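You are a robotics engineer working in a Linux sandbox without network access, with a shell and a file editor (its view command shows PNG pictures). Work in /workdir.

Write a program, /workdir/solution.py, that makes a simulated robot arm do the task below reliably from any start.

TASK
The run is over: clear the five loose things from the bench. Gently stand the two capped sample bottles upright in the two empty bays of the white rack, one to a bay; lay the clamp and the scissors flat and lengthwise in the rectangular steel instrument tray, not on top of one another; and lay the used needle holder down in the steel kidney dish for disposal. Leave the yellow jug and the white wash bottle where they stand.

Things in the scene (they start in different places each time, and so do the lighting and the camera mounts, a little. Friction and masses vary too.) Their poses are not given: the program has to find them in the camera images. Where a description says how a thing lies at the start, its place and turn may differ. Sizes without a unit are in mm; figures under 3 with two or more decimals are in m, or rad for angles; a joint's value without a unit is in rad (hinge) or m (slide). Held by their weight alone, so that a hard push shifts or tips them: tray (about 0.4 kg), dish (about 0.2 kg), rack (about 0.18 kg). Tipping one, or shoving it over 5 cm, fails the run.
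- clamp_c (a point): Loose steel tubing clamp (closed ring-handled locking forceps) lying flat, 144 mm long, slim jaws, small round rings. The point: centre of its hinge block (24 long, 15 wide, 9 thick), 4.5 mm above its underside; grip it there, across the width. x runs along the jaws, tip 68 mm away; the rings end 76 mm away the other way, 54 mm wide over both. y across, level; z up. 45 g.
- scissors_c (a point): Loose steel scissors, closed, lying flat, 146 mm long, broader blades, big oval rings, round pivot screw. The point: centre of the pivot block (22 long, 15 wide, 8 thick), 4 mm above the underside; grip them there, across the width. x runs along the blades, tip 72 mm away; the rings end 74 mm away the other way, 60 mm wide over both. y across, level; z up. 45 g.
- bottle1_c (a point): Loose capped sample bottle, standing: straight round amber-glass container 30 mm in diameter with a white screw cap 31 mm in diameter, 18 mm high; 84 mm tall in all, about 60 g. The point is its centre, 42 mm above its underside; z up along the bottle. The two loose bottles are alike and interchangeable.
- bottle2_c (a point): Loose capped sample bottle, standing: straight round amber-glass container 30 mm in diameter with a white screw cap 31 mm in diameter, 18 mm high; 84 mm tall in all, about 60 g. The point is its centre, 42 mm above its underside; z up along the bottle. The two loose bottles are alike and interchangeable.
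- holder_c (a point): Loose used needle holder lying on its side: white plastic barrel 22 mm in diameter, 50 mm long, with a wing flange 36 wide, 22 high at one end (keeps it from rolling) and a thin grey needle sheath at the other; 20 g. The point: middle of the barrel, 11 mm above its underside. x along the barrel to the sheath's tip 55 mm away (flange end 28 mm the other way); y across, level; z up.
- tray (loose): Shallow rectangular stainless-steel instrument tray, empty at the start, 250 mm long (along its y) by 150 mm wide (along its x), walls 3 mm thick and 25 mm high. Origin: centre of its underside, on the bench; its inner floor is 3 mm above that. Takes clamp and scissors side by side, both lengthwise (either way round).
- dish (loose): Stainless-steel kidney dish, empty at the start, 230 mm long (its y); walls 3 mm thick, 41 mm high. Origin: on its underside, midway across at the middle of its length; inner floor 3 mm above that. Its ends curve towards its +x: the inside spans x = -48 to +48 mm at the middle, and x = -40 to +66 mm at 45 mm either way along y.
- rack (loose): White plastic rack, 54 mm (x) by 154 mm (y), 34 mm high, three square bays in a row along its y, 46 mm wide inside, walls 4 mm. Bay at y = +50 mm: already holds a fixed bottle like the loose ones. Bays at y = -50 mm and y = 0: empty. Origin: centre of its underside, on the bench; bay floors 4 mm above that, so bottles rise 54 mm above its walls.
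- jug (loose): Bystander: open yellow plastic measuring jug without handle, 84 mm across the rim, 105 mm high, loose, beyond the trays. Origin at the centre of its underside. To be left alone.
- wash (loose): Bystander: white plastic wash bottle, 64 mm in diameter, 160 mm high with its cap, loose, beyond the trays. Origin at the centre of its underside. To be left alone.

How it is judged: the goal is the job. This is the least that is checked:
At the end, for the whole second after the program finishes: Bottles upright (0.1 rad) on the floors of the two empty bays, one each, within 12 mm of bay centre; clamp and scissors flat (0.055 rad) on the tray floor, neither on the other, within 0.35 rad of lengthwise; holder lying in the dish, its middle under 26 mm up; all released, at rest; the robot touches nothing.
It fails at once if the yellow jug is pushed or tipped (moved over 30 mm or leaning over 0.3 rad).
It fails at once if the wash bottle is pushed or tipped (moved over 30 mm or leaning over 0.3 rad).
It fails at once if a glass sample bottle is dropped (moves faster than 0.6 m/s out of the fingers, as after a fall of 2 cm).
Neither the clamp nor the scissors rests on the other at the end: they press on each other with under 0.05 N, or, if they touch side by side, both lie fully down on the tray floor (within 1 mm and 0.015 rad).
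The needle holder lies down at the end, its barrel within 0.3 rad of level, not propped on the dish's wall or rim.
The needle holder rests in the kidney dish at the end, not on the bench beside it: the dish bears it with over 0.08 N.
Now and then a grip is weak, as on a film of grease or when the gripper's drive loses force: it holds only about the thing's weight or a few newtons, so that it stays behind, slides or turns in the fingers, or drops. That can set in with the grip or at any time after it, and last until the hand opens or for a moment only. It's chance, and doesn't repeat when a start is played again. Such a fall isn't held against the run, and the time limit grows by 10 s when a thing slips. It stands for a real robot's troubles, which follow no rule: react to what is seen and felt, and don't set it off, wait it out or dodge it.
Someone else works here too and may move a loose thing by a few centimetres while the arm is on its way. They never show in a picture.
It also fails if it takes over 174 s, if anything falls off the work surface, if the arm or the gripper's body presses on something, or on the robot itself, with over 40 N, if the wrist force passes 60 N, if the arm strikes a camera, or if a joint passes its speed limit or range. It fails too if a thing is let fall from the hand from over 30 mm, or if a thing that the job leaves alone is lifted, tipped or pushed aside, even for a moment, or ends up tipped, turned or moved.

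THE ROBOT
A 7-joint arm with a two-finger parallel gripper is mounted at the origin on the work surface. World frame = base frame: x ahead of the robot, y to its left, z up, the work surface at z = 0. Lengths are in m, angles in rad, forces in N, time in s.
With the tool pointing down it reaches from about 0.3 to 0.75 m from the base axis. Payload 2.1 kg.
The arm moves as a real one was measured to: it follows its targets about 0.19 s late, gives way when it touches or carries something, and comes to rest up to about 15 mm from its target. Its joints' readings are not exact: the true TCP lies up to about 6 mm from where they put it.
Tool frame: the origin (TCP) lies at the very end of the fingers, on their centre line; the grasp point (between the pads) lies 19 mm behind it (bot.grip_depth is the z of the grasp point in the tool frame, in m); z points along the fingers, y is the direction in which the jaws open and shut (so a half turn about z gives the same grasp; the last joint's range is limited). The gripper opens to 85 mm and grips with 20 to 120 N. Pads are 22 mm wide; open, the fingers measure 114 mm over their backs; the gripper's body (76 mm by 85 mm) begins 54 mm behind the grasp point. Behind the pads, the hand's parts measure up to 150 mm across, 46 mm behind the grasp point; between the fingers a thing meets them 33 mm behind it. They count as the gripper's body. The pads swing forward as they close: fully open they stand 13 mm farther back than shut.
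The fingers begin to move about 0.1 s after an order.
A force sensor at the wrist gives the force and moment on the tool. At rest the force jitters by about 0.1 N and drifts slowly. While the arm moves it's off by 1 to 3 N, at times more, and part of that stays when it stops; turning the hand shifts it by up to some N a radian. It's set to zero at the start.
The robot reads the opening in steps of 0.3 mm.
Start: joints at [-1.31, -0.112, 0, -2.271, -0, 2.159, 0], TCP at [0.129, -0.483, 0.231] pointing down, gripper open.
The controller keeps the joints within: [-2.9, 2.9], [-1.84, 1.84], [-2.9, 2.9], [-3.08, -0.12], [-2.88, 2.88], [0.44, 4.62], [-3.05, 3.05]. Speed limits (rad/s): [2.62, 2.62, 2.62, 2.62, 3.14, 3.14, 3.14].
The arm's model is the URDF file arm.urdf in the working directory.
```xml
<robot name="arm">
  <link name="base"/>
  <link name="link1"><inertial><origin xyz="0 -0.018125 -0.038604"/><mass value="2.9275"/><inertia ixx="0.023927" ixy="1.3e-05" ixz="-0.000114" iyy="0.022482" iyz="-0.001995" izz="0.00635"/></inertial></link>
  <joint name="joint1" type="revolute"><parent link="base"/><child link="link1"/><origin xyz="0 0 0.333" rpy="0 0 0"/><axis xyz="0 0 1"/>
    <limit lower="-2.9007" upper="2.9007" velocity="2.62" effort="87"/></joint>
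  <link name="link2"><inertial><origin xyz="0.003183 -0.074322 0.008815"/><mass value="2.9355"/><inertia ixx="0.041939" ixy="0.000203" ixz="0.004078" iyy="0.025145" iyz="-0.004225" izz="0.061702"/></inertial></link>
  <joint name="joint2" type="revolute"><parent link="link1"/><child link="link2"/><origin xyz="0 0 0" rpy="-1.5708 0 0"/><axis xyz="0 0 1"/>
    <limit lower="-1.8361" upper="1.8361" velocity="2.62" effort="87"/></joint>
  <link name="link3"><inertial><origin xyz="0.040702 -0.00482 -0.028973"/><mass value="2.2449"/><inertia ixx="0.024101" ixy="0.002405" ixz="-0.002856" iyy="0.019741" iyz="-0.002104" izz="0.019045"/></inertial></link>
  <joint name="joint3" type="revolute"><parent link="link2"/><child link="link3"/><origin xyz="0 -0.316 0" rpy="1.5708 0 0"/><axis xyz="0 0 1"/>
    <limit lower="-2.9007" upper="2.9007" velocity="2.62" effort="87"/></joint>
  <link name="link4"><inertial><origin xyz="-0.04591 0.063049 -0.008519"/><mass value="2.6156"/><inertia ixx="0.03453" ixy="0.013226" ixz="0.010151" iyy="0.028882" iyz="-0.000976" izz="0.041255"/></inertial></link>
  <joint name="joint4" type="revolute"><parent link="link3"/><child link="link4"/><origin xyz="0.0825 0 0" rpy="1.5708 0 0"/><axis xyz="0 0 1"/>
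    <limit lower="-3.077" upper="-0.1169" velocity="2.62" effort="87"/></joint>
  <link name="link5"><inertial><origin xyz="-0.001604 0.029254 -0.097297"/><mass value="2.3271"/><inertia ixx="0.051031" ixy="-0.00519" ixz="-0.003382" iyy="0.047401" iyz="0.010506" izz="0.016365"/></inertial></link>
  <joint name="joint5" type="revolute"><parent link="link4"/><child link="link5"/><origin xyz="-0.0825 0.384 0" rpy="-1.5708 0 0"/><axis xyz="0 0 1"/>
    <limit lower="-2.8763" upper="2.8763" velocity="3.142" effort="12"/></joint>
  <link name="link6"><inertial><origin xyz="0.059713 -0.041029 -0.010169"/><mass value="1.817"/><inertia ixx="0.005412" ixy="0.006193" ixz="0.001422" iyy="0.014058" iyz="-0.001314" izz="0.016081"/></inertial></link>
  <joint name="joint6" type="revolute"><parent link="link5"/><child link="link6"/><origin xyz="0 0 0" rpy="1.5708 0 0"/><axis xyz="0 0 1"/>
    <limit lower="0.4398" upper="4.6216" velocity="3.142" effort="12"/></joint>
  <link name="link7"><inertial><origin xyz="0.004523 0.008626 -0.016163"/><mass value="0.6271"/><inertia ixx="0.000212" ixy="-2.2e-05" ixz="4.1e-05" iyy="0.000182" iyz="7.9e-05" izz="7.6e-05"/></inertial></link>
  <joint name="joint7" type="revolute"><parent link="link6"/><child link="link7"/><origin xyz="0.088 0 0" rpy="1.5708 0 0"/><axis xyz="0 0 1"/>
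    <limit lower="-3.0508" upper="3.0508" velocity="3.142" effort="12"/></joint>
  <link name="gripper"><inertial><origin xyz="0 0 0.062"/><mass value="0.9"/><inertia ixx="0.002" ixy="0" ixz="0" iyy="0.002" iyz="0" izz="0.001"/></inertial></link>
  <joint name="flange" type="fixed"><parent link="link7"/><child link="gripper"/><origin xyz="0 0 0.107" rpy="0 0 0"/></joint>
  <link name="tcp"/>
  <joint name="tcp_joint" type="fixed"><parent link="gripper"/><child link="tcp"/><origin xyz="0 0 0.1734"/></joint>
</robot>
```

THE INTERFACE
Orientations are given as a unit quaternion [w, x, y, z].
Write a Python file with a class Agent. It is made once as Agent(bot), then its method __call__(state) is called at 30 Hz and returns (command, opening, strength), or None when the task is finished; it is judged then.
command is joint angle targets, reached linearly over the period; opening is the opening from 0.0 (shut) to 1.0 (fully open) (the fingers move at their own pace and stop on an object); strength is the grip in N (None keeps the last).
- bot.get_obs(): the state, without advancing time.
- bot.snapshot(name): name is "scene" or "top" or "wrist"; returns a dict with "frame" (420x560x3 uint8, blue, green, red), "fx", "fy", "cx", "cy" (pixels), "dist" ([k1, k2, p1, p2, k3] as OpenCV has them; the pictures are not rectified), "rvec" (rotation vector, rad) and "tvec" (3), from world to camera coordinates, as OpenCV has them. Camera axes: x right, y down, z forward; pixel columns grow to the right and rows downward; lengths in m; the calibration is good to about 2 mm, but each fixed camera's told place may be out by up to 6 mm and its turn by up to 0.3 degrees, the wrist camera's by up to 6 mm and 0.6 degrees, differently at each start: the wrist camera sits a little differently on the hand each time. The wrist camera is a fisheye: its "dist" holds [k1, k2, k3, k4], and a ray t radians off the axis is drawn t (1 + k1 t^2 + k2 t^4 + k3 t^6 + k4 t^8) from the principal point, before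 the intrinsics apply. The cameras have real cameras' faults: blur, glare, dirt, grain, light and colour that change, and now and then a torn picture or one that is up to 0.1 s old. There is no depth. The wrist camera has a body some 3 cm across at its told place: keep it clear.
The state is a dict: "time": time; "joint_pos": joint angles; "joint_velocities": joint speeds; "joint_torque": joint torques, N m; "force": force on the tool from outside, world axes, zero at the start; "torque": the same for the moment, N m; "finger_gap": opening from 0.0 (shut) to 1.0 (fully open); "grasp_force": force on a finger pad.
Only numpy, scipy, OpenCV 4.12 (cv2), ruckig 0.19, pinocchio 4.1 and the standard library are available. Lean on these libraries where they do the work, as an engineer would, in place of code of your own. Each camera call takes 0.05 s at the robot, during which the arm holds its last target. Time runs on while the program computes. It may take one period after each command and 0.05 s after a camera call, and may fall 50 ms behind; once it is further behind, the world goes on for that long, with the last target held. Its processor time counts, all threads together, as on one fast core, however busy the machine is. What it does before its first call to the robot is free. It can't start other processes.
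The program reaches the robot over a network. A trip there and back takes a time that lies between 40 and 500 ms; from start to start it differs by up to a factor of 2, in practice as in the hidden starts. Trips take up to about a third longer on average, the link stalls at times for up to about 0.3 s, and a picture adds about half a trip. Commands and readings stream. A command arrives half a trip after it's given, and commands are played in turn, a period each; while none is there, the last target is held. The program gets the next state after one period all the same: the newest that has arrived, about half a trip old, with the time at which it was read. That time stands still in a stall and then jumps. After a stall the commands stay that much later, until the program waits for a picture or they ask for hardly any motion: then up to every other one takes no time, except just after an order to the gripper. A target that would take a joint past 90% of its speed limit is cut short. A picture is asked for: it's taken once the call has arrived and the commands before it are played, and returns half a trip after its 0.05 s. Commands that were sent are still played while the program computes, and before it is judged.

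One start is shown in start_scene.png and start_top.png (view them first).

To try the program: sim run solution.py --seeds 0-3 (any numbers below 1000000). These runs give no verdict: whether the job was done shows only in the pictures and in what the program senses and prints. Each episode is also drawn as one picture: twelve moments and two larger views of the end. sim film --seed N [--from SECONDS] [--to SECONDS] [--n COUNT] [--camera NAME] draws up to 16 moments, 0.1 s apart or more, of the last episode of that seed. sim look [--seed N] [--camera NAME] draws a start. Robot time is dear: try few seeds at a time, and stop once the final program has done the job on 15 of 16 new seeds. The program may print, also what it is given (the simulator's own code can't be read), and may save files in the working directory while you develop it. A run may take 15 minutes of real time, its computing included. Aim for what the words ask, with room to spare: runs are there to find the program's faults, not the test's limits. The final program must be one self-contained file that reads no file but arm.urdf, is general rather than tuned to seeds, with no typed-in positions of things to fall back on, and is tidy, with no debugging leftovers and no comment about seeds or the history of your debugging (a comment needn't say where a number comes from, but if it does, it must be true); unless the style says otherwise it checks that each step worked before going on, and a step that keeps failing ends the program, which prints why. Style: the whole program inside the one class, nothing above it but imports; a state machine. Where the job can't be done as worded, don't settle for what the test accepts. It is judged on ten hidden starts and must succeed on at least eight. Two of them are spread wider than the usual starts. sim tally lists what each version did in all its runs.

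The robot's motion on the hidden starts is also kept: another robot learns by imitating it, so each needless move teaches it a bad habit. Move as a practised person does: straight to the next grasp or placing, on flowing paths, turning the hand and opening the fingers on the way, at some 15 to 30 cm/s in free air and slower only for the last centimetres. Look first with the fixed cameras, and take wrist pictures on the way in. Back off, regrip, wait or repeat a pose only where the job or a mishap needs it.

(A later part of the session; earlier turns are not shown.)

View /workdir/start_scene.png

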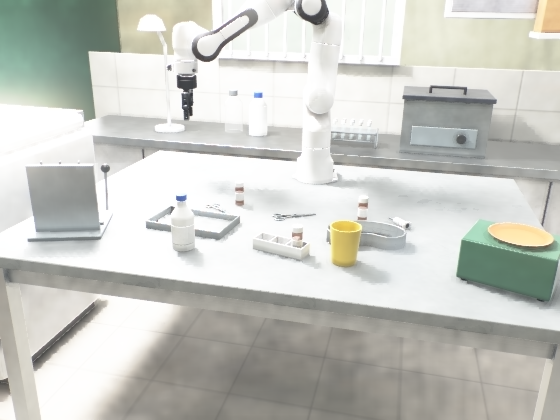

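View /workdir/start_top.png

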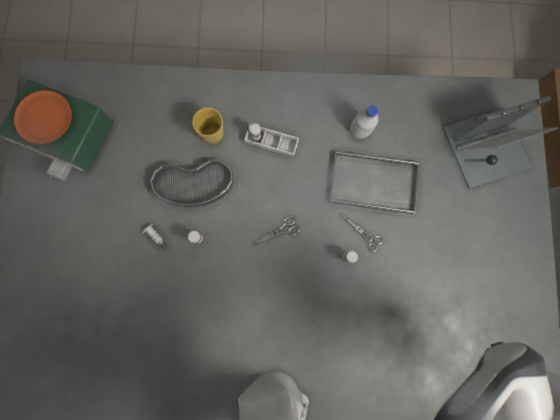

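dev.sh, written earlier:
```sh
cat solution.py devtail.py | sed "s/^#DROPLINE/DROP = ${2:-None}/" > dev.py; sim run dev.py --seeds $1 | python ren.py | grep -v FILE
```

```bash
cd /workdir && wc -l solution.py && sed -n 1,420p solution.py
```

```bash
cd /workdir && sed -n 421,800p solution.py
```

```bash
cd /workdir && sed -n 801,1250p solution.py
```

```bash
cd /workdir && cat devtail.py dev.sh ed.py util.py replay.py sel.py show.py; ls; ls runs; sim tally
```

```text
1143 solution.py
import itertools

import cv2
import numpy as np
import pinocchio as pin
import ruckig


class Agent:
    """Clears the bench: bottles to the rack, clamp and scissors to the tray, needle holder to the dish.

    A state machine. Each state returns the name of the next; one that moves the arm is a generator that
    yields once per control period until then:

        survey > choose > approach > sight > reach > grip > carry > aim > lower > release > choose ... > finish

    A failed check leads back to `approach` or `carry`, through `recover` when the thing has left the
    fingers and through `seek` when something is not where it was expected. A bottle that has fallen over
    is stood up again by `raise`. Poses on the bench are (x, y, yaw).
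    """

    DT = 1 / 30
    MAX_SETBACKS = 7                      # for one thing
    BENCH = (0.20, 0.80, -0.60, 0.60)     # the part that is searched: x from, to, y from, to
    INNER_REACH, HOVER_REACH, OUTER_REACH = 0.28, 0.755, 0.79
    SPEED, TOUCH_SPEED, TURN_SPEED, TILT_SPEED = 0.26, 0.025, 1.5, 0.6

    # The arm behaves as a spring and damper in the joints plus one at the flange, with dry friction in
    # the joints and some weight at the hand that the URDF lacks. Fitted to its torque readings.
    JOINT_SPRING = np.diag([40.0, 30, 50, 25, 35, 25, 10])
    JOINT_DAMPER = np.diag([4.0, 6, 5, 5, 3, 2, 1])
    FLANGE_SPRING = np.diag([400.0] * 3 + [15.0] * 3)
    FLANGE_DAMPER = np.diag([37.0] * 3 + [2.0] * 3)
    FRICTION = np.array([0.8, 0.95, 0.0, 0.72, 0.0, 0.66, 0.29])
    ROTORS = np.diag([0.12, 0.3, 0.1, 0.05, 0.05, 0.05, 0.04])
    EXTRA_WEIGHT = 2.1

    # width: where it is gripped; opening: of the jaws on the way in; grasp: height of the fingertips (0: on
    # the bench); radius: reach from the grasp; found, seen: match scores that count from afar and from close by.
    INSTRUMENT = dict(home="tray", width=0.015, opening=0.042, grasp=0.0, top=0.009, radius=0.08,
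                      found=0.28, seen=0.33)
    KINDS = {
        "bottle": dict(home="rack", width=0.031, opening=0.066, grasp=0.054, top=0.084, radius=0.016,
                       found=0.55, seen=0.33),
        "fallen bottle": dict(home="rack", width=0.031, opening=0.06, grasp=0.0, top=0.031, radius=0.065,
                              found=0.4, seen=0.4),
        "holder": dict(home="dish", width=0.022, opening=0.048, grasp=0.0, top=0.022, radius=0.055,
                       found=0.45, seen=0.35),
        "clamp": INSTRUMENT,
        "scissors": INSTRUMENT,
        "rack": dict(floor=0.004, top=0.034, found=0.22, seen=0.28),
        "tray": dict(floor=0.003, top=0.025, found=0.18, seen=0.25),
        "dish": dict(floor=0.003, top=0.041, found=0.16, seen=0.25),
    }
    LEAST_IN_SIGHT = 0.6                  # a match loses score when less of the outline than this is in sight
    JAW = 0.085
    GRIP_FORCE, LIGHT_GRIP = 35.0, 20.0
    RELEASE_PLAY = 0.014

    def __init__(self, bot):
        cv2.setNumThreads(1)
        self.bot = bot
        self.model = pin.buildModelFromUrdf("arm.urdf")
        self.data = self.model.createData()
        self.tcp, self.flange = self.model.getFrameId("tcp"), self.model.getFrameId("gripper")
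        self.shapes = self.make_shapes()

        self.level = self.make_axes(3)        # x, y, yaw of the hand
        self.height = self.make_axes(1)
        self.pitch = self.make_axes(1)        # about the jaws' axis; 0 unless a fallen bottle is being raised
        self.q = self.dq = None               # where the joints should be, and how fast they should go
        self.drag = np.zeros(7)               # -1 to 1: which way each joint is working against friction
        self.trim = np.zeros(2)               # level push that takes out the remaining position error
        self.still = 0                        # periods since the level motion ended
        self.opening, self.strength = self.JAW, self.GRIP_FORCE
        self.bench_z = 0.0                    # the height that the joint readings give to the bench

        self.mount = np.zeros(4)              # wrist camera's error in its own frame: x, y, z, roll
        self.camera_on_hand = None
        self.homes = {kind: self.make_thing(kind) for kind in ("tray", "dish", "rack")}
        self.things = [self.make_thing(kind) for kind in ("bottle", "bottle", "holder", "scissors", "clamp")]
        self.bystanders = np.zeros((0, 4))
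        self.thing = self.home = self.target = None
        self.holding, self.way_in = False, self.JAW       # way_in: the opening chosen for the grasp
        self.in_hand, self.grasp_z = np.zeros(3), 0.0

        self.obs = None
        self.state, self.steps = None, None
        self.enter("survey")

    def __call__(self, state):
        self.obs = state
        if self.q is None:
            self.start_motion()
        if self.holding and self.gap() < self.spec("width") - 0.006:
            self.enter(self.setback("it left the fingers", "recover"))
        while self.state != "done":
            try:
                next(self.steps)
                return self.command(), self.opening / self.JAW, self.strength
            except StopIteration as end:
                self.enter(end.value)
        return None

    def enter(self, state):
        self.state, self.steps = state, self.run(state)

    def run(self, state):
        outcome = getattr(self, "state_" + state)()
        return outcome if isinstance(outcome, str) else (yield from outcome)

    def setback(self, why, retry):
        """Note a failed check; the next state is `retry` unless this thing keeps failing."""
        self.holding = self.holding and retry != "recover"
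        self.thing["setbacks"] += 1
        print(f"{self.obs['time']:.1f} s, {self.thing['kind']}: {why}")
        if self.thing["setbacks"] <= self.MAX_SETBACKS:
            return retry
        print(f"Giving up: the {self.thing['kind']} keeps failing.")
        return "finish"

    @staticmethod
    def make_thing(kind):
        """What is known of a thing or container; `close` says that the wrist camera has fixed its pose."""
        return dict(kind=kind, pose=None, sureness=-1.0, close=False, ruled_out=[], placed=False, setbacks=0,
                    landed=None, let_go=False, dropped=False)

    def spec(self, name):
        return self.KINDS[self.thing["kind"]][name]

    # ------------------------------------------------------------------ states

    def state_survey(self):
        """Find everything with the fixed cameras, and the wrist camera's true place on the hand."""
        if not any(self.calibrate_wrist(self.picture("wrist")) for _ in range(5)):
            print("Giving up: the wrist camera does not show the fingers.")
            return "done"
        side = self.picture("scene")
        for _ in range(3):                    # again only if glare or a torn picture leaves doubt
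            top = self.picture("top")
            self.bystanders = self.find_bystanders(top)
            sure = True
            for thing in [*self.homes.values(), *self.things]:
                sure &= thing["sureness"] > 1 or self.find(thing, top, thing["kind"], side)
                self.blank_thing(top, thing["kind"], thing["pose"])
            if sure:
                break
        return "choose"

    def state_choose(self):
        """Take the bottles first, as they stand in the hand's way, and always the nearest thing."""
        left = [thing for thing in self.things if not thing["placed"]]
        if not left:
            print(f"{self.obs['time']:.1f} s: all five things are put away.")
            return "finish"
        here = self.hand()[:2]
        self.thing = min(left, key=lambda t: (t["kind"] != "bottle", np.linalg.norm(t["pose"][:2] - here)))
        self.home = self.homes[self.spec("home")]
        return "approach"

    def state_approach(self):
        self.target, self.way_in = self.plan_grasp()
        look_z = 0.18 if self.thing["dropped"] else 0.12 if self.spec("home") == "rack" else 0.10
        self.thing["dropped"] = False
        yield from self.travel(self.target, look_z, self.way_in)
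        return "sight"

    def state_sight(self):
        """Fix the thing's pose from close by; it may have been moved."""
        thing = self.thing
        match = self.spot_thing(self.picture("wrist"), 0.06)
        if match[0] < 1.2:                    # in doubt: another picture, searched more widely
            match = max(match, self.spot_thing(self.picture("wrist"), 0.14), key=lambda m: m[0])
        let_go, thing["let_go"] = thing["let_go"], False
        if match[0] >= (1.2 if let_go else 1.0):
            thing.update(pose=match[1], kind=match[2], close=True)
        elif not let_go:                      # one that was felt to be set down is still there, lost in glare
            return self.setback("not where it was expected", "seek")
        if thing["kind"] == "fallen bottle":
            return "raise"
        if thing["setbacks"] and self.is_home():
            thing["placed"] = True
            return "choose"
        self.target, self.way_in = self.plan_grasp()
        if np.linalg.norm((self.target - self.hand()) * [1, 1, 0.06]) > 0.09:
            return "approach"
        return "reach"

    def state_reach(self):
        """Come down round the thing; for a lying one, until the fingertips touch what it lies on."""
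        self.opening = self.way_in
        lying, swing = self.spec("grasp") == 0, self.swing(self.way_in)
        goal = self.bench_z + (-swing if lying else self.spec("grasp"))
        touch = yield from self.descend(self.target, self.spec("top") + 0.015, goal, feel=lying)
        early = touch is not None and touch > goal + 0.0075
        before, self.thing["landed"] = self.thing["landed"], touch if early else None
        if early and not (lying and before is not None and abs(touch - before) < 0.003):
            return self.setback("the fingers landed on something", "approach")
        if lying and touch is not None:       # twice at the same height, that is what the thing lies on
            self.bench_z = self.bench_z if early else touch + swing
            yield from self.ease_off(touch + swing + 0.001)
        return "grip"

    def state_grip(self):
        fault = yield from self.close_jaws()
        if fault:
            return self.setback(fault, "approach")
        offset = self.relative(self.hand_read()[0], self.thing["pose"])
        self.in_hand = np.array([offset[0], 0.0, np.pi * round(offset[2] / np.pi) * (self.spec("grasp") == 0)])
        return "carry"

    def state_carry(self):
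        lookout = self.plan_place()
        if self.thing["kind"] == "bottle":    # stop short, or the bottle would hide its bay from the camera
            from_left = self.relative(lookout, self.hand())[1] > 0
            lookout = self.compose(lookout, [0.0, 0.06 if from_left else -0.045, 0.0])
        yield from self.travel(lookout, self.grasp_z + 0.10, 0.0)
        return "aim"

    def state_aim(self):
        """Fix the container's pose from close by, and how the thing sits in the fingers."""
        for span in (0.06, 0.11):
            view = self.picture("wrist")
            self.check_load(view)
            if self.spot_home(view, span):
                break
        else:
            return self.setback(f"the {self.home['kind']} is not where it was expected", "seek")
        seen_from, self.target = self.hand(), self.plan_place()
        if np.linalg.norm((self.target - seen_from)[:2]) > 0.10:
            return self.setback(f"the {self.home['kind']} has moved a long way", "carry")
        return "lower"

    def state_lower(self):
        """Lower the thing until it is felt to rest on the container's floor."""
        home = self.KINDS[self.home["kind"]]
        floor = self.grasp_z + home["floor"]
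        touch = yield from self.descend(self.target, floor + home["top"] + 0.01, floor, feel=True)
        if touch is not None and touch > floor + 0.009 and self.spec("grasp") == 0:
            print(f"{self.obs['time']:.1f} s, {self.thing['kind']}: one end is down first, easing it flat")
            self.strength = self.LIGHT_GRIP
            touch = yield from self.press(floor)
        if touch is None:                     # past the floor's height: it stands, and slides up in a weak grip
            touch = self.hand_read()[1]
        if touch > floor + (0.009 if self.spec("grasp") == 0 else 0.016):
            return self.setback(f"it met something {(touch - floor) * 1e3:.0f} mm above the floor", "carry")
        self.move_z(touch)
        return "release"

    def state_release(self):
        """Let go, and see while the jaws open that the thing stays as it was put."""
        self.holding = False
        self.thing["pose"] = self.compose(self.hand_read()[0], self.in_hand)
        self.opening = self.spec("width") + self.RELEASE_PLAY
        for _ in range(8):
            yield
        view = self.picture("wrist")
        yield from self.open_jaws(self.opening)
        score = self.refine(view, self.thing["kind"], self.thing["pose"], self.KINDS[self.home["kind"]]["floor"])[1]
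        if score < 0.3 * self.spec("seen") or not self.is_home():
            self.thing["let_go"] = True
            return self.setback("it is not seen to lie as it should", "approach")
        self.thing["placed"] = True
        return "choose"

    def state_recover(self):
        """The thing has slipped out: look for it where that happened, from higher up if it fell far."""
        hand, z = self.hand_read()
        self.thing.update(pose=self.compose(hand, self.in_hand), dropped=z > self.grasp_z + 0.06)
        if self.spec("home") == "rack":
            self.thing["kind"] = "bottle"     # it may be standing, so keep that much clear of it
        return "approach"

    def state_raise(self):
        """Take a fallen bottle by its cap end with the hand tilted, swing it upright and stand it on a free spot."""
        hand = self.compose(self.thing["pose"], [-0.019, 0.0, 0.0])
        options = [(np.r_[hand[:2], yaw], tilt) for tilt in (0.7, 0.55, 0.4)
                   for yaw in self.yaws_near(hand, [self.wrap(hand[2])], 2.95)]
        hand, tilt = next((option for option in options if self.can_tilt(option[0], -option[1], 0.008)), (None, 0))
        if hand is None:
            hand = self.thing["pose"].copy()
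            hand[2] = min(self.yaws_near(hand, self.wrap(hand[2] + np.array([0, np.pi]))),
                          key=lambda yaw: abs(yaw - self.hand()[2]))
        upright = min(np.pi / 2 - (tilt or 0.7), 1.05)
        spot = self.free_spot(upright)
        if spot is None:
            return self.setback("there is no room to stand it up", "approach")
        crowded = self.crowding(self.obstacles(), hand, 0.0, self.spec("opening")) > 4
        self.way_in = self.spec("width") + 0.014 if crowded else self.spec("opening")
        yield from self.travel(hand, 0.12, self.way_in)
        yield from self.tilt(-tilt)
        corner, swing = 0.011 * np.sin(tilt), self.swing(self.way_in) * np.cos(tilt)
        touch = yield from self.descend(hand, 0.06, self.bench_z + corner - swing, feel=True)
        if touch is not None:
            yield from self.ease_off(touch + swing + 0.001)
        fault = yield from self.close_jaws()
        if fault:
            return self.setback(fault, "approach")
        self.in_hand = self.relative(hand, self.thing["pose"])
        if not tilt:                          # out of the tilted hand's reach: first lay it down on the spot
            spot[2] = self.yaws_near(spot, [self.wrap(spot[2] - self.in_hand[2])], np.pi)[0]
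        yield from self.travel(spot, 0.14, 0.0)
        yield from self.tilt(upright if tilt else 0.0)
        touch = yield from self.descend(spot, 0.1, self.bench_z + 0.062 if tilt else self.grasp_z, feel=True)
        self.move_z(self.hand_read()[1] if touch is None else touch)
        self.holding = False
        yield from self.open_jaws(self.spec("opening"))
        self.thing.update(kind="bottle", pose=self.compose(spot, np.array([0.007, 0.0, 0.0])))
        return self.setback("it had fallen over", "approach")

    def state_seek(self):
        """Search the whole bench: with the arm out of the fixed cameras' way, then with the wrist camera."""
        lost = self.home if self.holding else self.thing
        lost["ruled_out"].append(lost["pose"])
        lost.update(sureness=-1.0, close=False)
        side = np.copysign(1.0, self.hand()[1])
        for camera, bearing in (("top", 1.3 * side), ("wrist", 0.5 * side), ("wrist", -0.5 * side)):
            station = np.array([0.5 * np.cos(bearing), 0.5 * np.sin(bearing), bearing])
            yield from self.travel(station, 0.28, self.opening)
            for skipped in (self.homes.values(), [self.homes["rack"]]):       # then also in tray and dish
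                view = self.picture(camera)
                for x, y, radius, height in self.bystanders:
                    self.blank_cylinder(view, x, y, radius, height)
                for other in [*skipped, *self.things]:
                    if other is not lost and other is not self.thing:
                        self.blank_thing(view, other["kind"], other["pose"])
                if any([self.find(lost, view, kind) for kind in self.guises(lost)]):
                    return "carry" if self.holding else "approach"
        return "carry" if self.holding else "approach"

    def state_finish(self):
        """Rise clear of everything and stop."""
        self.holding = False
        self.move_level(self.hand())
        self.move_z(max(self.hand_z(), self.spec("top") + 0.07))
        while not (self.level["arrived"] and self.height["arrived"]):
            yield
        return "done"

    # ------------------------------------------------------------------ moves

    def travel(self, goal, z, opening):
        """Rise, cross to `goal` and settle to the height z, in one arc that clears all on the way."""
        here = self.hand()
        goal = np.r_[goal[:2] * min(1.0, self.HOVER_REACH / np.linalg.norm(goal[:2])), goal[2]]
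        way = goal[:2] - here[:2]
        length = np.linalg.norm(way) + 1e-6
        leave = self.safe_height(here[:2], here[:2] + way * min(1.0, 0.03 / length)) - 0.02
        if self.holding:                      # straight up at first, so that a thing that stays behind is not dragged
            leave = max(leave, self.grasp_z + (0.02 if self.spec("grasp") else 0.01))
        crest = max(z, self.safe_height(here[:2], goal[:2])) + min(0.025, 0.08 * length)
        self.move_level(here)
        self.move_z(max(crest, self.hand_z(), 0.13 if self.hand_pitch() else 0.0))
        while self.hand_z() < (0.12 if self.hand_pitch() else leave):
            yield
        if self.hand_pitch():
            yield from self.tilt(0.0)
        self.move_level(goal)
        self.opening, aim = opening, None
        while not (aim is not None and self.level["arrived"] and self.height["arrived"]):
            yield
            clear = max(z, self.safe_height(self.hand()[:2], goal[:2]))
            if clear != aim and (aim is not None or self.height["arrived"]):
                aim, time = clear, max(self.level["time_left"] - 0.2, 0.25)
                self.move_z(aim, np.clip(abs(self.hand_z() - aim) / time, 0.01, 0.2))

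    def descend(self, goal, line_up_z, z, feel):
        """Line up with `goal` above `line_up_z` and come down to z, or if `feel`, on until something is felt.

        Returns the height read at the first touch, or None if there was none.
        """
        self.move_level(goal)
        yield
        while self.level["time_left"] > 0.25 + max(self.hand_z() - line_up_z, 0.0) / 0.17:
            yield
        forces, waited = [self.obs["force"][2]], 0
        self.move_z(z, 0.13)
        while waited < (24 if feel else 1):
            if feel and self.hand_z() > z - 0.011:
                self.sink(np.clip(3.0 * (self.hand_z() - z - 0.003), self.TOUCH_SPEED, 0.17))
            elif feel:
                self.sink(0.0)
            yield
            forces.append(self.obs["force"][2])
            fast = abs(self.hand_read_speed()) > 2 * self.TOUCH_SPEED
            if forces[-1] - np.median(forces[-20:]) > (4.5 if fast else 2.5):
                return self.hand_read()[1]
            waited += self.hand_z() <= z - 0.011 if feel else self.height["arrived"]
        return None

    def press(self, z):
        """Go on down to z with a light push, so that a thing that has turned in the fingers turns back.

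        Returns the height read at the end.
        """
        free = self.obs["force"][2] - 2.5
        for _ in range(150):
            height = self.hand_read()[1]
            if height < z + 0.003 or height - self.hand_z() > 0.03 or self.obs["force"][2] - free > 16:
                break
            self.sink(self.TOUCH_SPEED)
            yield
        return self.hand_read()[1]

    def ease_off(self, z):
        """Come just clear of the bench after touching it, so that the closing pads do not scrape."""
        self.move_z(z)
        yield
        while self.height["time_left"] > 0.15:
            yield

    def tilt(self, angle):
        goal = self.pitch["goal"]
        goal.target_position = [angle]
        goal.max_velocity, goal.max_acceleration, goal.max_jerk = [self.TILT_SPEED], [2.0], [12.0]
        self.pitch["arrived"] = False
        while not self.pitch["arrived"]:
            yield

    def close_jaws(self):
```

```text
        """Close on the thing. The jaws must stop at its width and press; else they reopen and the fault is returned."""
        self.opening, self.strength = 0.0, self.GRIP_FORCE
        start, stopped, since = self.gap(), self.gap(), self.obs["time"]
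        while self.obs["time"] - since < (0.25 if stopped < start - 0.004 else 1.5):
            yield
            if self.gap() < stopped - 0.0005:
                stopped, since = self.gap(), self.obs["time"]
            elif stopped < start - 0.004 and self.obs["grasp_force"] > 0.6 * self.GRIP_FORCE:
                break
        gap, force = self.gap(), self.obs["grasp_force"]
        if abs(gap - self.spec("width") + 0.001) > 0.0035 or force < 0.25 * self.GRIP_FORCE:
            yield from self.open_jaws(self.way_in)
            return f"the jaws closed to {gap * 1e3:.0f} mm with {force:.0f} N"
        self.holding, self.grasp_z = True, self.hand_read()[1]
        return None

    def open_jaws(self, opening):
        self.opening = opening
        for _ in range(30):
            if self.gap() > opening - 0.004:
                return
            yield

    # ------------------------------------------------------------------ arm control

    def make_axes(self, count):
        return dict(planner=ruckig.Ruckig(count, self.DT), goal=ruckig.InputParameter(count),
                    step=ruckig.OutputParameter(count), arrived=True, time_left=0.0)

    def start_motion(self):
        self.q, self.dq = np.array(self.obs["joint_pos"], float), np.zeros(7)
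        hand, z = self.hand_read()
        self.level["goal"].current_position = self.straightened(hand)
        self.height["goal"].current_position = [z]
        self.move_level(hand)
        self.move_z(z)

    def straightened(self, pose, back=False):
        """Map to (or back from) the plane in which level moves are straight; they then skirt the base."""
        radius = np.hypot(pose[0], pose[1])
        power = radius ** 8 + self.INNER_REACH ** 8 * (1 if back else -1)
        return np.r_[np.asarray(pose[:2]) * max(power, 1e-8) ** 0.125 / radius, pose[2]]

    def move_level(self, pose):
        goal = self.level["goal"]
        goal.target_position, goal.synchronization = self.straightened(pose), ruckig.Synchronization.Phase
        way = np.subtract(goal.target_position, goal.current_position)[:2]
        share = np.maximum(np.abs(way) / (np.linalg.norm(way) + 1e-9), 0.3)
        if np.linalg.norm(goal.current_velocity[:2]) > 0.02:
            share = np.ones(2)
        goal.max_velocity = [*(self.SPEED * share), self.TURN_SPEED]
        goal.max_acceleration = [*(0.8 * share), 4.0]
        goal.max_jerk = [*(5.0 * share), 25.0]
        self.level["arrived"] = False

    def move_z(self, z, speed=0.2):
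        goal = self.height["goal"]
        goal.control_interface = ruckig.ControlInterface.Position
        goal.target_position, goal.target_velocity = [z], [0.0]
        goal.max_velocity, goal.max_acceleration, goal.max_jerk = [speed], [0.8], [5.0]
        self.height["arrived"] = False

    def sink(self, speed):
        goal = self.height["goal"]
        goal.control_interface, goal.target_velocity = ruckig.ControlInterface.Velocity, [-speed]
        self.height["arrived"] = False

    def hand(self):
        """The hand's planned pose at this moment."""
        return self.straightened(self.level["goal"].current_position, back=True)

    def hand_z(self):
        return self.height["goal"].current_position[0]

    def hand_pitch(self):
        return round(self.pitch["goal"].current_position[0], 9)

    def hand_read(self):
        """The hand's pose and height by the joint readings."""
        q = np.asarray(self.obs["joint_pos"], float)
        frame = self.tool_frame(q)
        yaw, turns = np.arctan2(frame.rotation[0, 1], -frame.rotation[1, 1]), q[0] + q[2] - q[6]
        return np.r_[frame.translation[:2], turns + self.wrap(yaw - turns)], frame.translation[2]

    def hand_read_speed(self):
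        return self.jacobian(self.obs["joint_pos"], self.tcp)[2] @ self.obs["joint_velocities"]

    def gap(self):
        return self.obs["finger_gap"] * self.JAW

    @staticmethod
    def swing(opening):
        """How far the pads stand back from the TCP at an opening."""
        return 0.0572 - np.sqrt(0.0572 ** 2 - (opening / 2 - 0.005) ** 2)

    def tool_frame(self, q):
        pin.framesForwardKinematics(self.model, self.data, np.asarray(q, float))
        return self.data.oMf[self.tcp].copy()

    def jacobian(self, q, frame):
        return pin.computeFrameJacobian(self.model, self.data, np.asarray(q, float), frame,
                                        pin.LOCAL_WORLD_ALIGNED)

    def joints_for(self, pose, z, pitch, q, rounds=3):
        """Joint angles next to q that put the hand at a pose, with the elbow upright."""
        rotation, q = pin.rpy.rpyToMatrix(np.pi, pitch, pose[2]), q.copy()
        for _ in range(rounds):
            frame = self.tool_frame(q)
            error = np.r_[np.r_[pose[:2], z] - frame.translation, pin.log3(rotation @ frame.rotation.T), -q[2]]
            jac = np.vstack([self.jacobian(q, self.tcp), np.eye(7)[2]])
            q += np.clip(np.linalg.solve(jac.T @ jac + 1e-5 * np.eye(7), jac.T @ error), -0.4, 0.4)
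        return q

    @staticmethod
    def advance(axes):
        goal, step = axes["goal"], axes["step"]
        try:
            result = axes["planner"].update(goal, step)
        except ruckig.RuckigError:            # a move too small to be timed across the axes
            goal.synchronization = ruckig.Synchronization.No
            result = axes["planner"].update(goal, step)
        step.pass_to_input(goal)
        axes["time_left"] = step.trajectory.duration - step.time
        if result == ruckig.Result.Finished and goal.control_interface == ruckig.ControlInterface.Position:
            goal.current_velocity = goal.current_acceleration = [0.0] * goal.degrees_of_freedom
            axes["arrived"] = True

    def command(self):
        """Advance the planned motion a period; aim the targets off by what lag, friction and weight will take."""
        for axes in (self.level, self.height, self.pitch):
            if not axes["arrived"]:
                self.advance(axes)
        q = self.joints_for(self.hand(), self.hand_z(), self.hand_pitch(), self.q)
        dq = (q - self.q) / self.DT
        ddq = (dq - self.dq) / self.DT
        self.drag = np.clip(self.drag + np.clip((q - self.q) / 0.0006, -0.5, 0.5), -1, 1)
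        self.q, self.dq = q, dq

        self.still = self.still + 1 if self.level["arrived"] else 0
        if self.still > 8 and self.state in ("reach", "lower", "raise"):
            self.trim = np.clip(self.trim + 30.0 * (self.hand() - self.hand_read()[0])[:2], -2.5, 2.5)
        elif not self.still:
            self.trim *= 0.9

        jac = self.jacobian(q, self.flange)
        spring = self.JOINT_SPRING + jac.T @ self.FLANGE_SPRING @ jac
        damper = self.JOINT_DAMPER + jac.T @ self.FLANGE_DAMPER @ jac
        torque = (damper @ dq + (pin.crba(self.model, self.data, q) + self.ROTORS) @ ddq + self.FRICTION * self.drag
                  + jac[:3].T @ np.r_[self.trim, self.EXTRA_WEIGHT])
        return np.clip(q + np.linalg.solve(spring, torque), self.model.lowerPositionLimit + 0.03,
                       self.model.upperPositionLimit - 0.03)

    # ------------------------------------------------------------------ planning

    @staticmethod
    def wrap(angle, period=2 * np.pi):
        return (angle + period / 2) % period - period / 2

    @staticmethod
    def turn(yaw):
        return np.array([[np.cos(yaw), -np.sin(yaw)], [np.sin(yaw), np.cos(yaw)]])

    def compose(self, frame, local):
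        return np.r_[frame[:2] + self.turn(frame[2]) @ local[:2], frame[2] + local[2]]

    def relative(self, frame, pose):
        return np.r_[(pose[:2] - frame[:2]) @ self.turn(frame[2]), self.wrap(pose[2] - frame[2])]

    @staticmethod
    def around(pose, span):
        return pose[0] - span, pose[0] + span, pose[1] - span, pose[1] + span

    def contour(self, kind, pose):
        """Points along a thing's edges, from above."""
        shape = self.shapes[kind][1]
        return shape[shape[:, 8] >= 0][::4, :2] @ self.turn(pose[2]).T + pose[:2]

    def obstacles(self):
        """Everything but the thing being handled, as upright cylinders (x, y, radius, top)."""
        rows = [self.bystanders, [[*self.fixed_bottle()[:2], 0.016, 0.088]]]
        for other in [*self.homes.values(), *self.things]:
            if other is not self.thing:
                top = self.KINDS[other["kind"]]["top"] + 0.004 * other["placed"]
                rows.append([[x, y, 0.0, top] for x, y in self.contour(other["kind"], other["pose"])])
        return np.vstack(rows)

    def fixed_bottle(self):
        return self.compose(self.homes["rack"]["pose"], [0, 0.05, 0])

    def safe_height(self, start, end):
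        """The fingertip height at which the hand and its load pass over all that is along a straight way."""
        blocks = self.obstacles()
        if not self.holding:
            blocks = np.vstack([blocks, [*self.thing["pose"][:2], self.spec("radius"), self.spec("top")]])
        way = end - start
        along = np.clip((blocks[:, :2] - start) @ way / (way @ way + 1e-9), 0, 1)
        distance = np.linalg.norm(blocks[:, :2] - start - along[:, None] * way, axis=1) - blocks[:, 2]
        parts = [(0.075, 0.0), (0.105, 0.05)]         # fingers and linkage: reach, height above the tips
        if self.holding:
            parts.append((self.spec("radius") + 0.035, self.bench_z - self.grasp_z))
        return max(np.max(blocks[distance < reach, 3], initial=0.0) - rise for reach, rise in parts) + 0.025

    def crowding(self, blocks, hand, z, opening, load=None):
        """A cost for how near the hand, and the outline of its load, come to obstacles; 0 with room to spare."""
        half = opening / 2
        parts = np.array([(x, s * y, radius, rise) for s in (1, -1) for x, y, radius, rise in [
            (0, half + 0.006, 0.012, 0.0), (0, half + 0.018, 0.018, 0.045), (0, 0.05, 0.022, 0.06)]]
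            + [(0, 0, 0.045, 0.06), (-0.072, 0.019, 0.025, 0.115)])
        parts[:, :2] = parts[:, :2] @ self.turn(hand[2]).T + hand[:2]
        if load is not None:
            parts = np.vstack([parts, np.c_[load, np.zeros((len(load), 2))]])
        blocks = blocks[np.linalg.norm(blocks[:, :2] - hand[:2], axis=1) < 0.17]
        room = np.linalg.norm(parts[:, None, :2] - blocks[:, :2], axis=2) - parts[:, 2:3] - blocks[:, 2]
        room = np.min(room[z + parts[:, 3:] < blocks[:, 3] + 0.004], initial=1.0)
        return (max(0.016 - room, 0.0) / 0.005) ** 2

    def yaws_near(self, position, yaws, limit=2.75):
        """All turns of the given hand yaws that the last joint can reach at a position."""
        bearing = np.arctan2(position[1], position[0])
        turns = (np.add.outer(yaws, 2 * np.pi * np.arange(-2, 3))).ravel()
        return turns[np.abs(turns - bearing) < limit]

    def plan_grasp(self):
        """The hand pose and opening for the grasp that has room and takes the least turning, the placing included."""
        pose, blocks, now = self.thing["pose"], self.obstacles(), self.hand()[2]
        across = self.home["pose"][2] + np.pi / 2
        if self.thing["kind"] == "bottle":
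            yaws = np.r_[self.wrap(across + np.arange(24) * np.pi / 12), self.wrap(now)]
        else:
            yaws = self.wrap(pose[2] + np.array([0, np.pi]))
        placings = self.yaws_near(self.home["pose"], [across, across - np.pi])
        turning = 3.0 if self.state == "sight" else 1.0
        options = []
        for yaw, (opening, cost) in itertools.product(
                self.yaws_near(pose, yaws), ((self.spec("opening"), 0.0), (self.spec("width") + 0.016, 1.0))):
            hand = np.r_[pose[:2], yaw]
            cost += turning * abs(yaw - now) + 1.1 * np.abs(placings - yaw).min()
            options.append((cost + self.crowding(blocks, hand, self.spec("grasp"), opening), hand, opening))
        return min(options, key=lambda option: option[0])[1:]

    def can_tilt(self, hand, pitch, z):
        """Whether the arm can smoothly tilt the hand above a pose and lower it to z, clear of everything."""
        bearing, blocks = np.arctan2(hand[1], hand[0]), self.obstacles()
        blocks = np.vstack([blocks, [0.0, 0.0, 0.13, 0.45]])          # the robot's own column
        q = self.joints_for(hand, 0.13, 0.0, np.array([bearing, 0.3, 0, -2.0, 0, 2.3, bearing - hand[2]]), 12)
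        for angle, height in [*((a, 0.13) for a in np.linspace(0, pitch, 8)),
                              *((pitch, h) for h in np.linspace(0.13, z, 5))]:
            before, q = q, self.joints_for(hand, height, angle, q)
            frame = self.tool_frame(q)
            balls = np.array([[*frame.act(np.array([0, 0, -0.1])), 0.05], [*frame.act(np.array([0, 0, -0.19])), 0.055],
                              [*(frame * self.camera_on_hand).translation, 0.03],
                              [*self.data.oMi[7].translation, 0.08], [*self.data.oMi[6].translation, 0.09]])
            apart = np.linalg.norm(balls[:, None, :2] - blocks[:, :2], axis=2) - blocks[:, 2]
            room = np.hypot(apart.clip(0), (balls[:, 2:3] - blocks[:, 3]).clip(0)) - balls[:, 3:]
            if (np.abs(q - before).max() > 0.4 or np.linalg.norm(frame.translation - [*hand[:2], height]) > 0.002
                    or (q < self.model.lowerPositionLimit + 0.1).any() or (q > self.model.upperPositionLimit - 0.1).any()
                    or q[3] > -0.75 or room.min() < 0 or (balls[:, 2] < balls[:, 3]).any()):
                return False
        return True

    def free_spot(self, pitch):
        """A hand pose near the thing, on clear bench, where the hand can be tilted both ways; None if none."""
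        blocks, pose, options = self.obstacles(), self.thing["pose"], []
        for radius, bearing, skew in itertools.product((0.38, 0.43, 0.48, 0.53), np.arange(-1.0, 1.01, 0.2),
                                                       (-1.6, -1.0, 1.0, 1.6)):
            spot = np.array([radius * np.cos(bearing), radius * np.sin(bearing), bearing + skew])
            if (np.linalg.norm(blocks[:, :2] - spot[:2], axis=1) - blocks[:, 2]).min() > 0.075:
                options.append(spot)
        options.sort(key=lambda spot: 5 * np.linalg.norm((spot - pose)[:2]) + abs(self.wrap(spot[2] - pose[2])))
        return next((spot for spot in options
                     if self.can_tilt(spot, pitch, 0.06) and self.can_tilt(spot, -0.7, 0.008)), None)

    def housemates(self):
        """The things already put in the container that this one goes to."""
        return [t for t in self.things if t["placed"] and self.KINDS[t["kind"]]["home"] == self.spec("home")]

    def spots(self):
        """Poses that the thing may take in its container's frame, each with a cost."""
        kind = self.thing["kind"]
        there = [self.relative(self.home["pose"], t["pose"]) for t in self.housemates()]
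        for way in (1, -1):
            yaw = way * np.pi / 2
            if kind == "bottle":
                for y, skew in itertools.product((0.0, -0.05), (0.0, 0.25, -0.25, 0.5, -0.5)):
                    if all(abs(y - other[1]) > 0.025 for other in there):
                        yield [0.0, y, yaw + skew], 3 * abs(skew) - 10 * y
            elif kind == "holder":
                for skew in (0.0, 0.25, -0.25):
                    yield [0.003, -0.008 * way, yaw + skew], 2 * abs(skew)
            elif not there:                   # rings towards an end, which leaves most room for the other
                for x in (0.029, -0.029):
                    yield [x, -0.028 * way, yaw], 0.0
            else:
                for x, y in itertools.product((0.027, 0.031, 0.035), (-0.03, -0.015, 0.0, 0.015, 0.03)):
                    yield [-np.copysign(x, there[0][0]), y, yaw], 5 * abs(y)

    def plan_place(self):
        """The hand pose that puts the thing in its container with room round it and the least motion."""
        kind, blocks, here = self.thing["kind"], self.obstacles(), self.hand()
        z = self.spec("grasp") + self.KINDS[self.home["kind"]]["floor"]
        moving, turning = (8.0, 3.0) if self.state == "aim" else (1.0, 1.0)
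        options = []
        for spot, cost in self.spots():
            pose = self.compose(self.home["pose"], np.array(spot))
            hand = self.compose(pose, self.relative(self.in_hand, np.zeros(3)))
            load = None if kind == "bottle" else self.contour(kind, pose)
            cost += self.crowding(blocks, hand, z, self.spec("width") + self.RELEASE_PLAY, load)
            cost += moving * np.linalg.norm(hand[:2] - here[:2])
            options += [(cost + turning * abs(yaw - here[2]), np.r_[hand[:2], yaw])
                        for yaw in self.yaws_near(hand, [self.wrap(hand[2])])]
        return min(options, key=lambda option: option[0])[1]

    def is_home(self):
        """Whether the thing's pose is one in which it may stay."""
        kind = self.thing["kind"]
        x, y, yaw = local = self.relative(self.home["pose"], self.thing["pose"])
        if kind == "bottle":
            return abs(x) < 0.012 and min(abs(y), abs(y + 0.05)) < 0.012
        outline = self.contour(kind, local)
        if kind == "holder":
            return np.abs(outline[:, 0] - 0.005).max() < 0.045 and np.abs(outline[:, 1]).max() < 0.085
        apart = all(np.linalg.norm(self.contour(t["kind"], t["pose"])[:, None]
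                                   - self.contour(kind, self.thing["pose"]), axis=2).min() > 0.004
                    for t in self.housemates())
        return (apart and (np.abs(outline) < [0.072, 0.122]).all()
                and abs(self.wrap(yaw - np.pi / 2, np.pi)) < 0.25)

    # ------------------------------------------------------------------ finding things

    def find_bystanders(self, top):
        """The jug and the wash bottle, by their colours, as cylinders; they are blanked out of `top`."""
        area, cell, found = (0.3, 1.0, -0.55, 0.55), 0.004, []
        for z, height, radius, size, tint in [(0.07, 0.105, 0.048, 0.07, [-1.0, 0.5, 0.5]),
                                              (0.155, 0.16, 0.036, 0.025, [1.0, -0.5, -0.5])]:
            colour = self.rectify(top, [top["frame"]], z, area, cell)[0].astype(np.float32)
            strength = cv2.GaussianBlur(colour @ np.float32(tint), (0, 0), size / cell / 4)
            strength -= np.median(strength)
            labels = cv2.connectedComponents((strength > 0.5 * strength.max()).astype(np.uint8))[1]
            row, col = np.argwhere(labels == labels.flat[strength.argmax()]).mean(0)
            x, y = area[0] + col * cell, area[2] + row * cell
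            found.append([x, y, radius, height])
            self.blank_cylinder(top, x, y, radius, height)
        return np.array(found)

    @staticmethod
    def yaws_to_try(kind):
        count = {"bottle": 1, "fallen bottle": 24, "holder": 24, "clamp": 40, "scissors": 40}.get(kind, 90)
        return np.linspace(-np.pi, np.pi, count, endpoint=False)

    def find(self, thing, view, kind, side=None):
        """Take a thing's best match on the whole bench, if it betters the last; returns whether it is a sure one."""
        yaws = self.yaws_to_try(kind)
        if kind == "bottle":
            matches = self.search(view, "cap", self.BENCH, yaws, 8)
        elif kind in self.homes:              # they usually lie lengthwise across the bench
            matches = self.search(view, kind, self.BENCH, yaws[np.abs(yaws) < 0.71], 6)
            if matches[0][1] < 1.2 * self.KINDS[kind]["found"]:
                matches += self.search(view, kind, self.BENCH, yaws[np.abs(yaws) > 0.71], 3)
        else:                                 # keep off the glints and shadows along the other things' edges
            matches = self.search(dict(view, clear=cv2.erode(view["clear"], np.ones((5, 5), np.uint8))),
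                                  kind, self.BENCH, yaws, 4)
        scores = np.array([score for _, score in matches])
        if kind == "bottle" and side:         # a cap can vanish in glare, so amber glass in the side view counts too
            blue, green, red = cv2.split(cv2.blur(side["frame"].astype(np.float32), (5, 3)))
            amber = red - green - 0.5 * np.maximum(green - blue, 0)
            amber = cv2.dilate(np.clip((amber - np.median(amber)) / 15, 0, 1), np.ones((9, 7), np.uint8))
            at = self.project(side, [[*pose[:2], 0.057] for pose, _ in matches]).astype(np.float32)
            scores += 0.3 * cv2.remap(amber, at[None], None, cv2.INTER_LINEAR)[0]
        for wrong in thing["ruled_out"]:
            scores *= [0.6 if np.linalg.norm(wrong[:2] - pose[:2]) < 0.04 else 1.0 for pose, _ in matches]
        sureness = scores.max() / self.KINDS[kind]["found"]
        if sureness > thing["sureness"]:
            thing.update(kind=kind, pose=matches[scores.argmax()][0], sureness=sureness)
        return thing["sureness"] > 1

    def guises(self, thing):
        """The kinds that a thing may turn out to be."""
        if thing["kind"] in ("clamp", "scissors"):            # easily mistaken for each other from afar
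            return "clamp", "scissors"
        if thing["kind"].endswith("bottle") and thing["setbacks"]:
```

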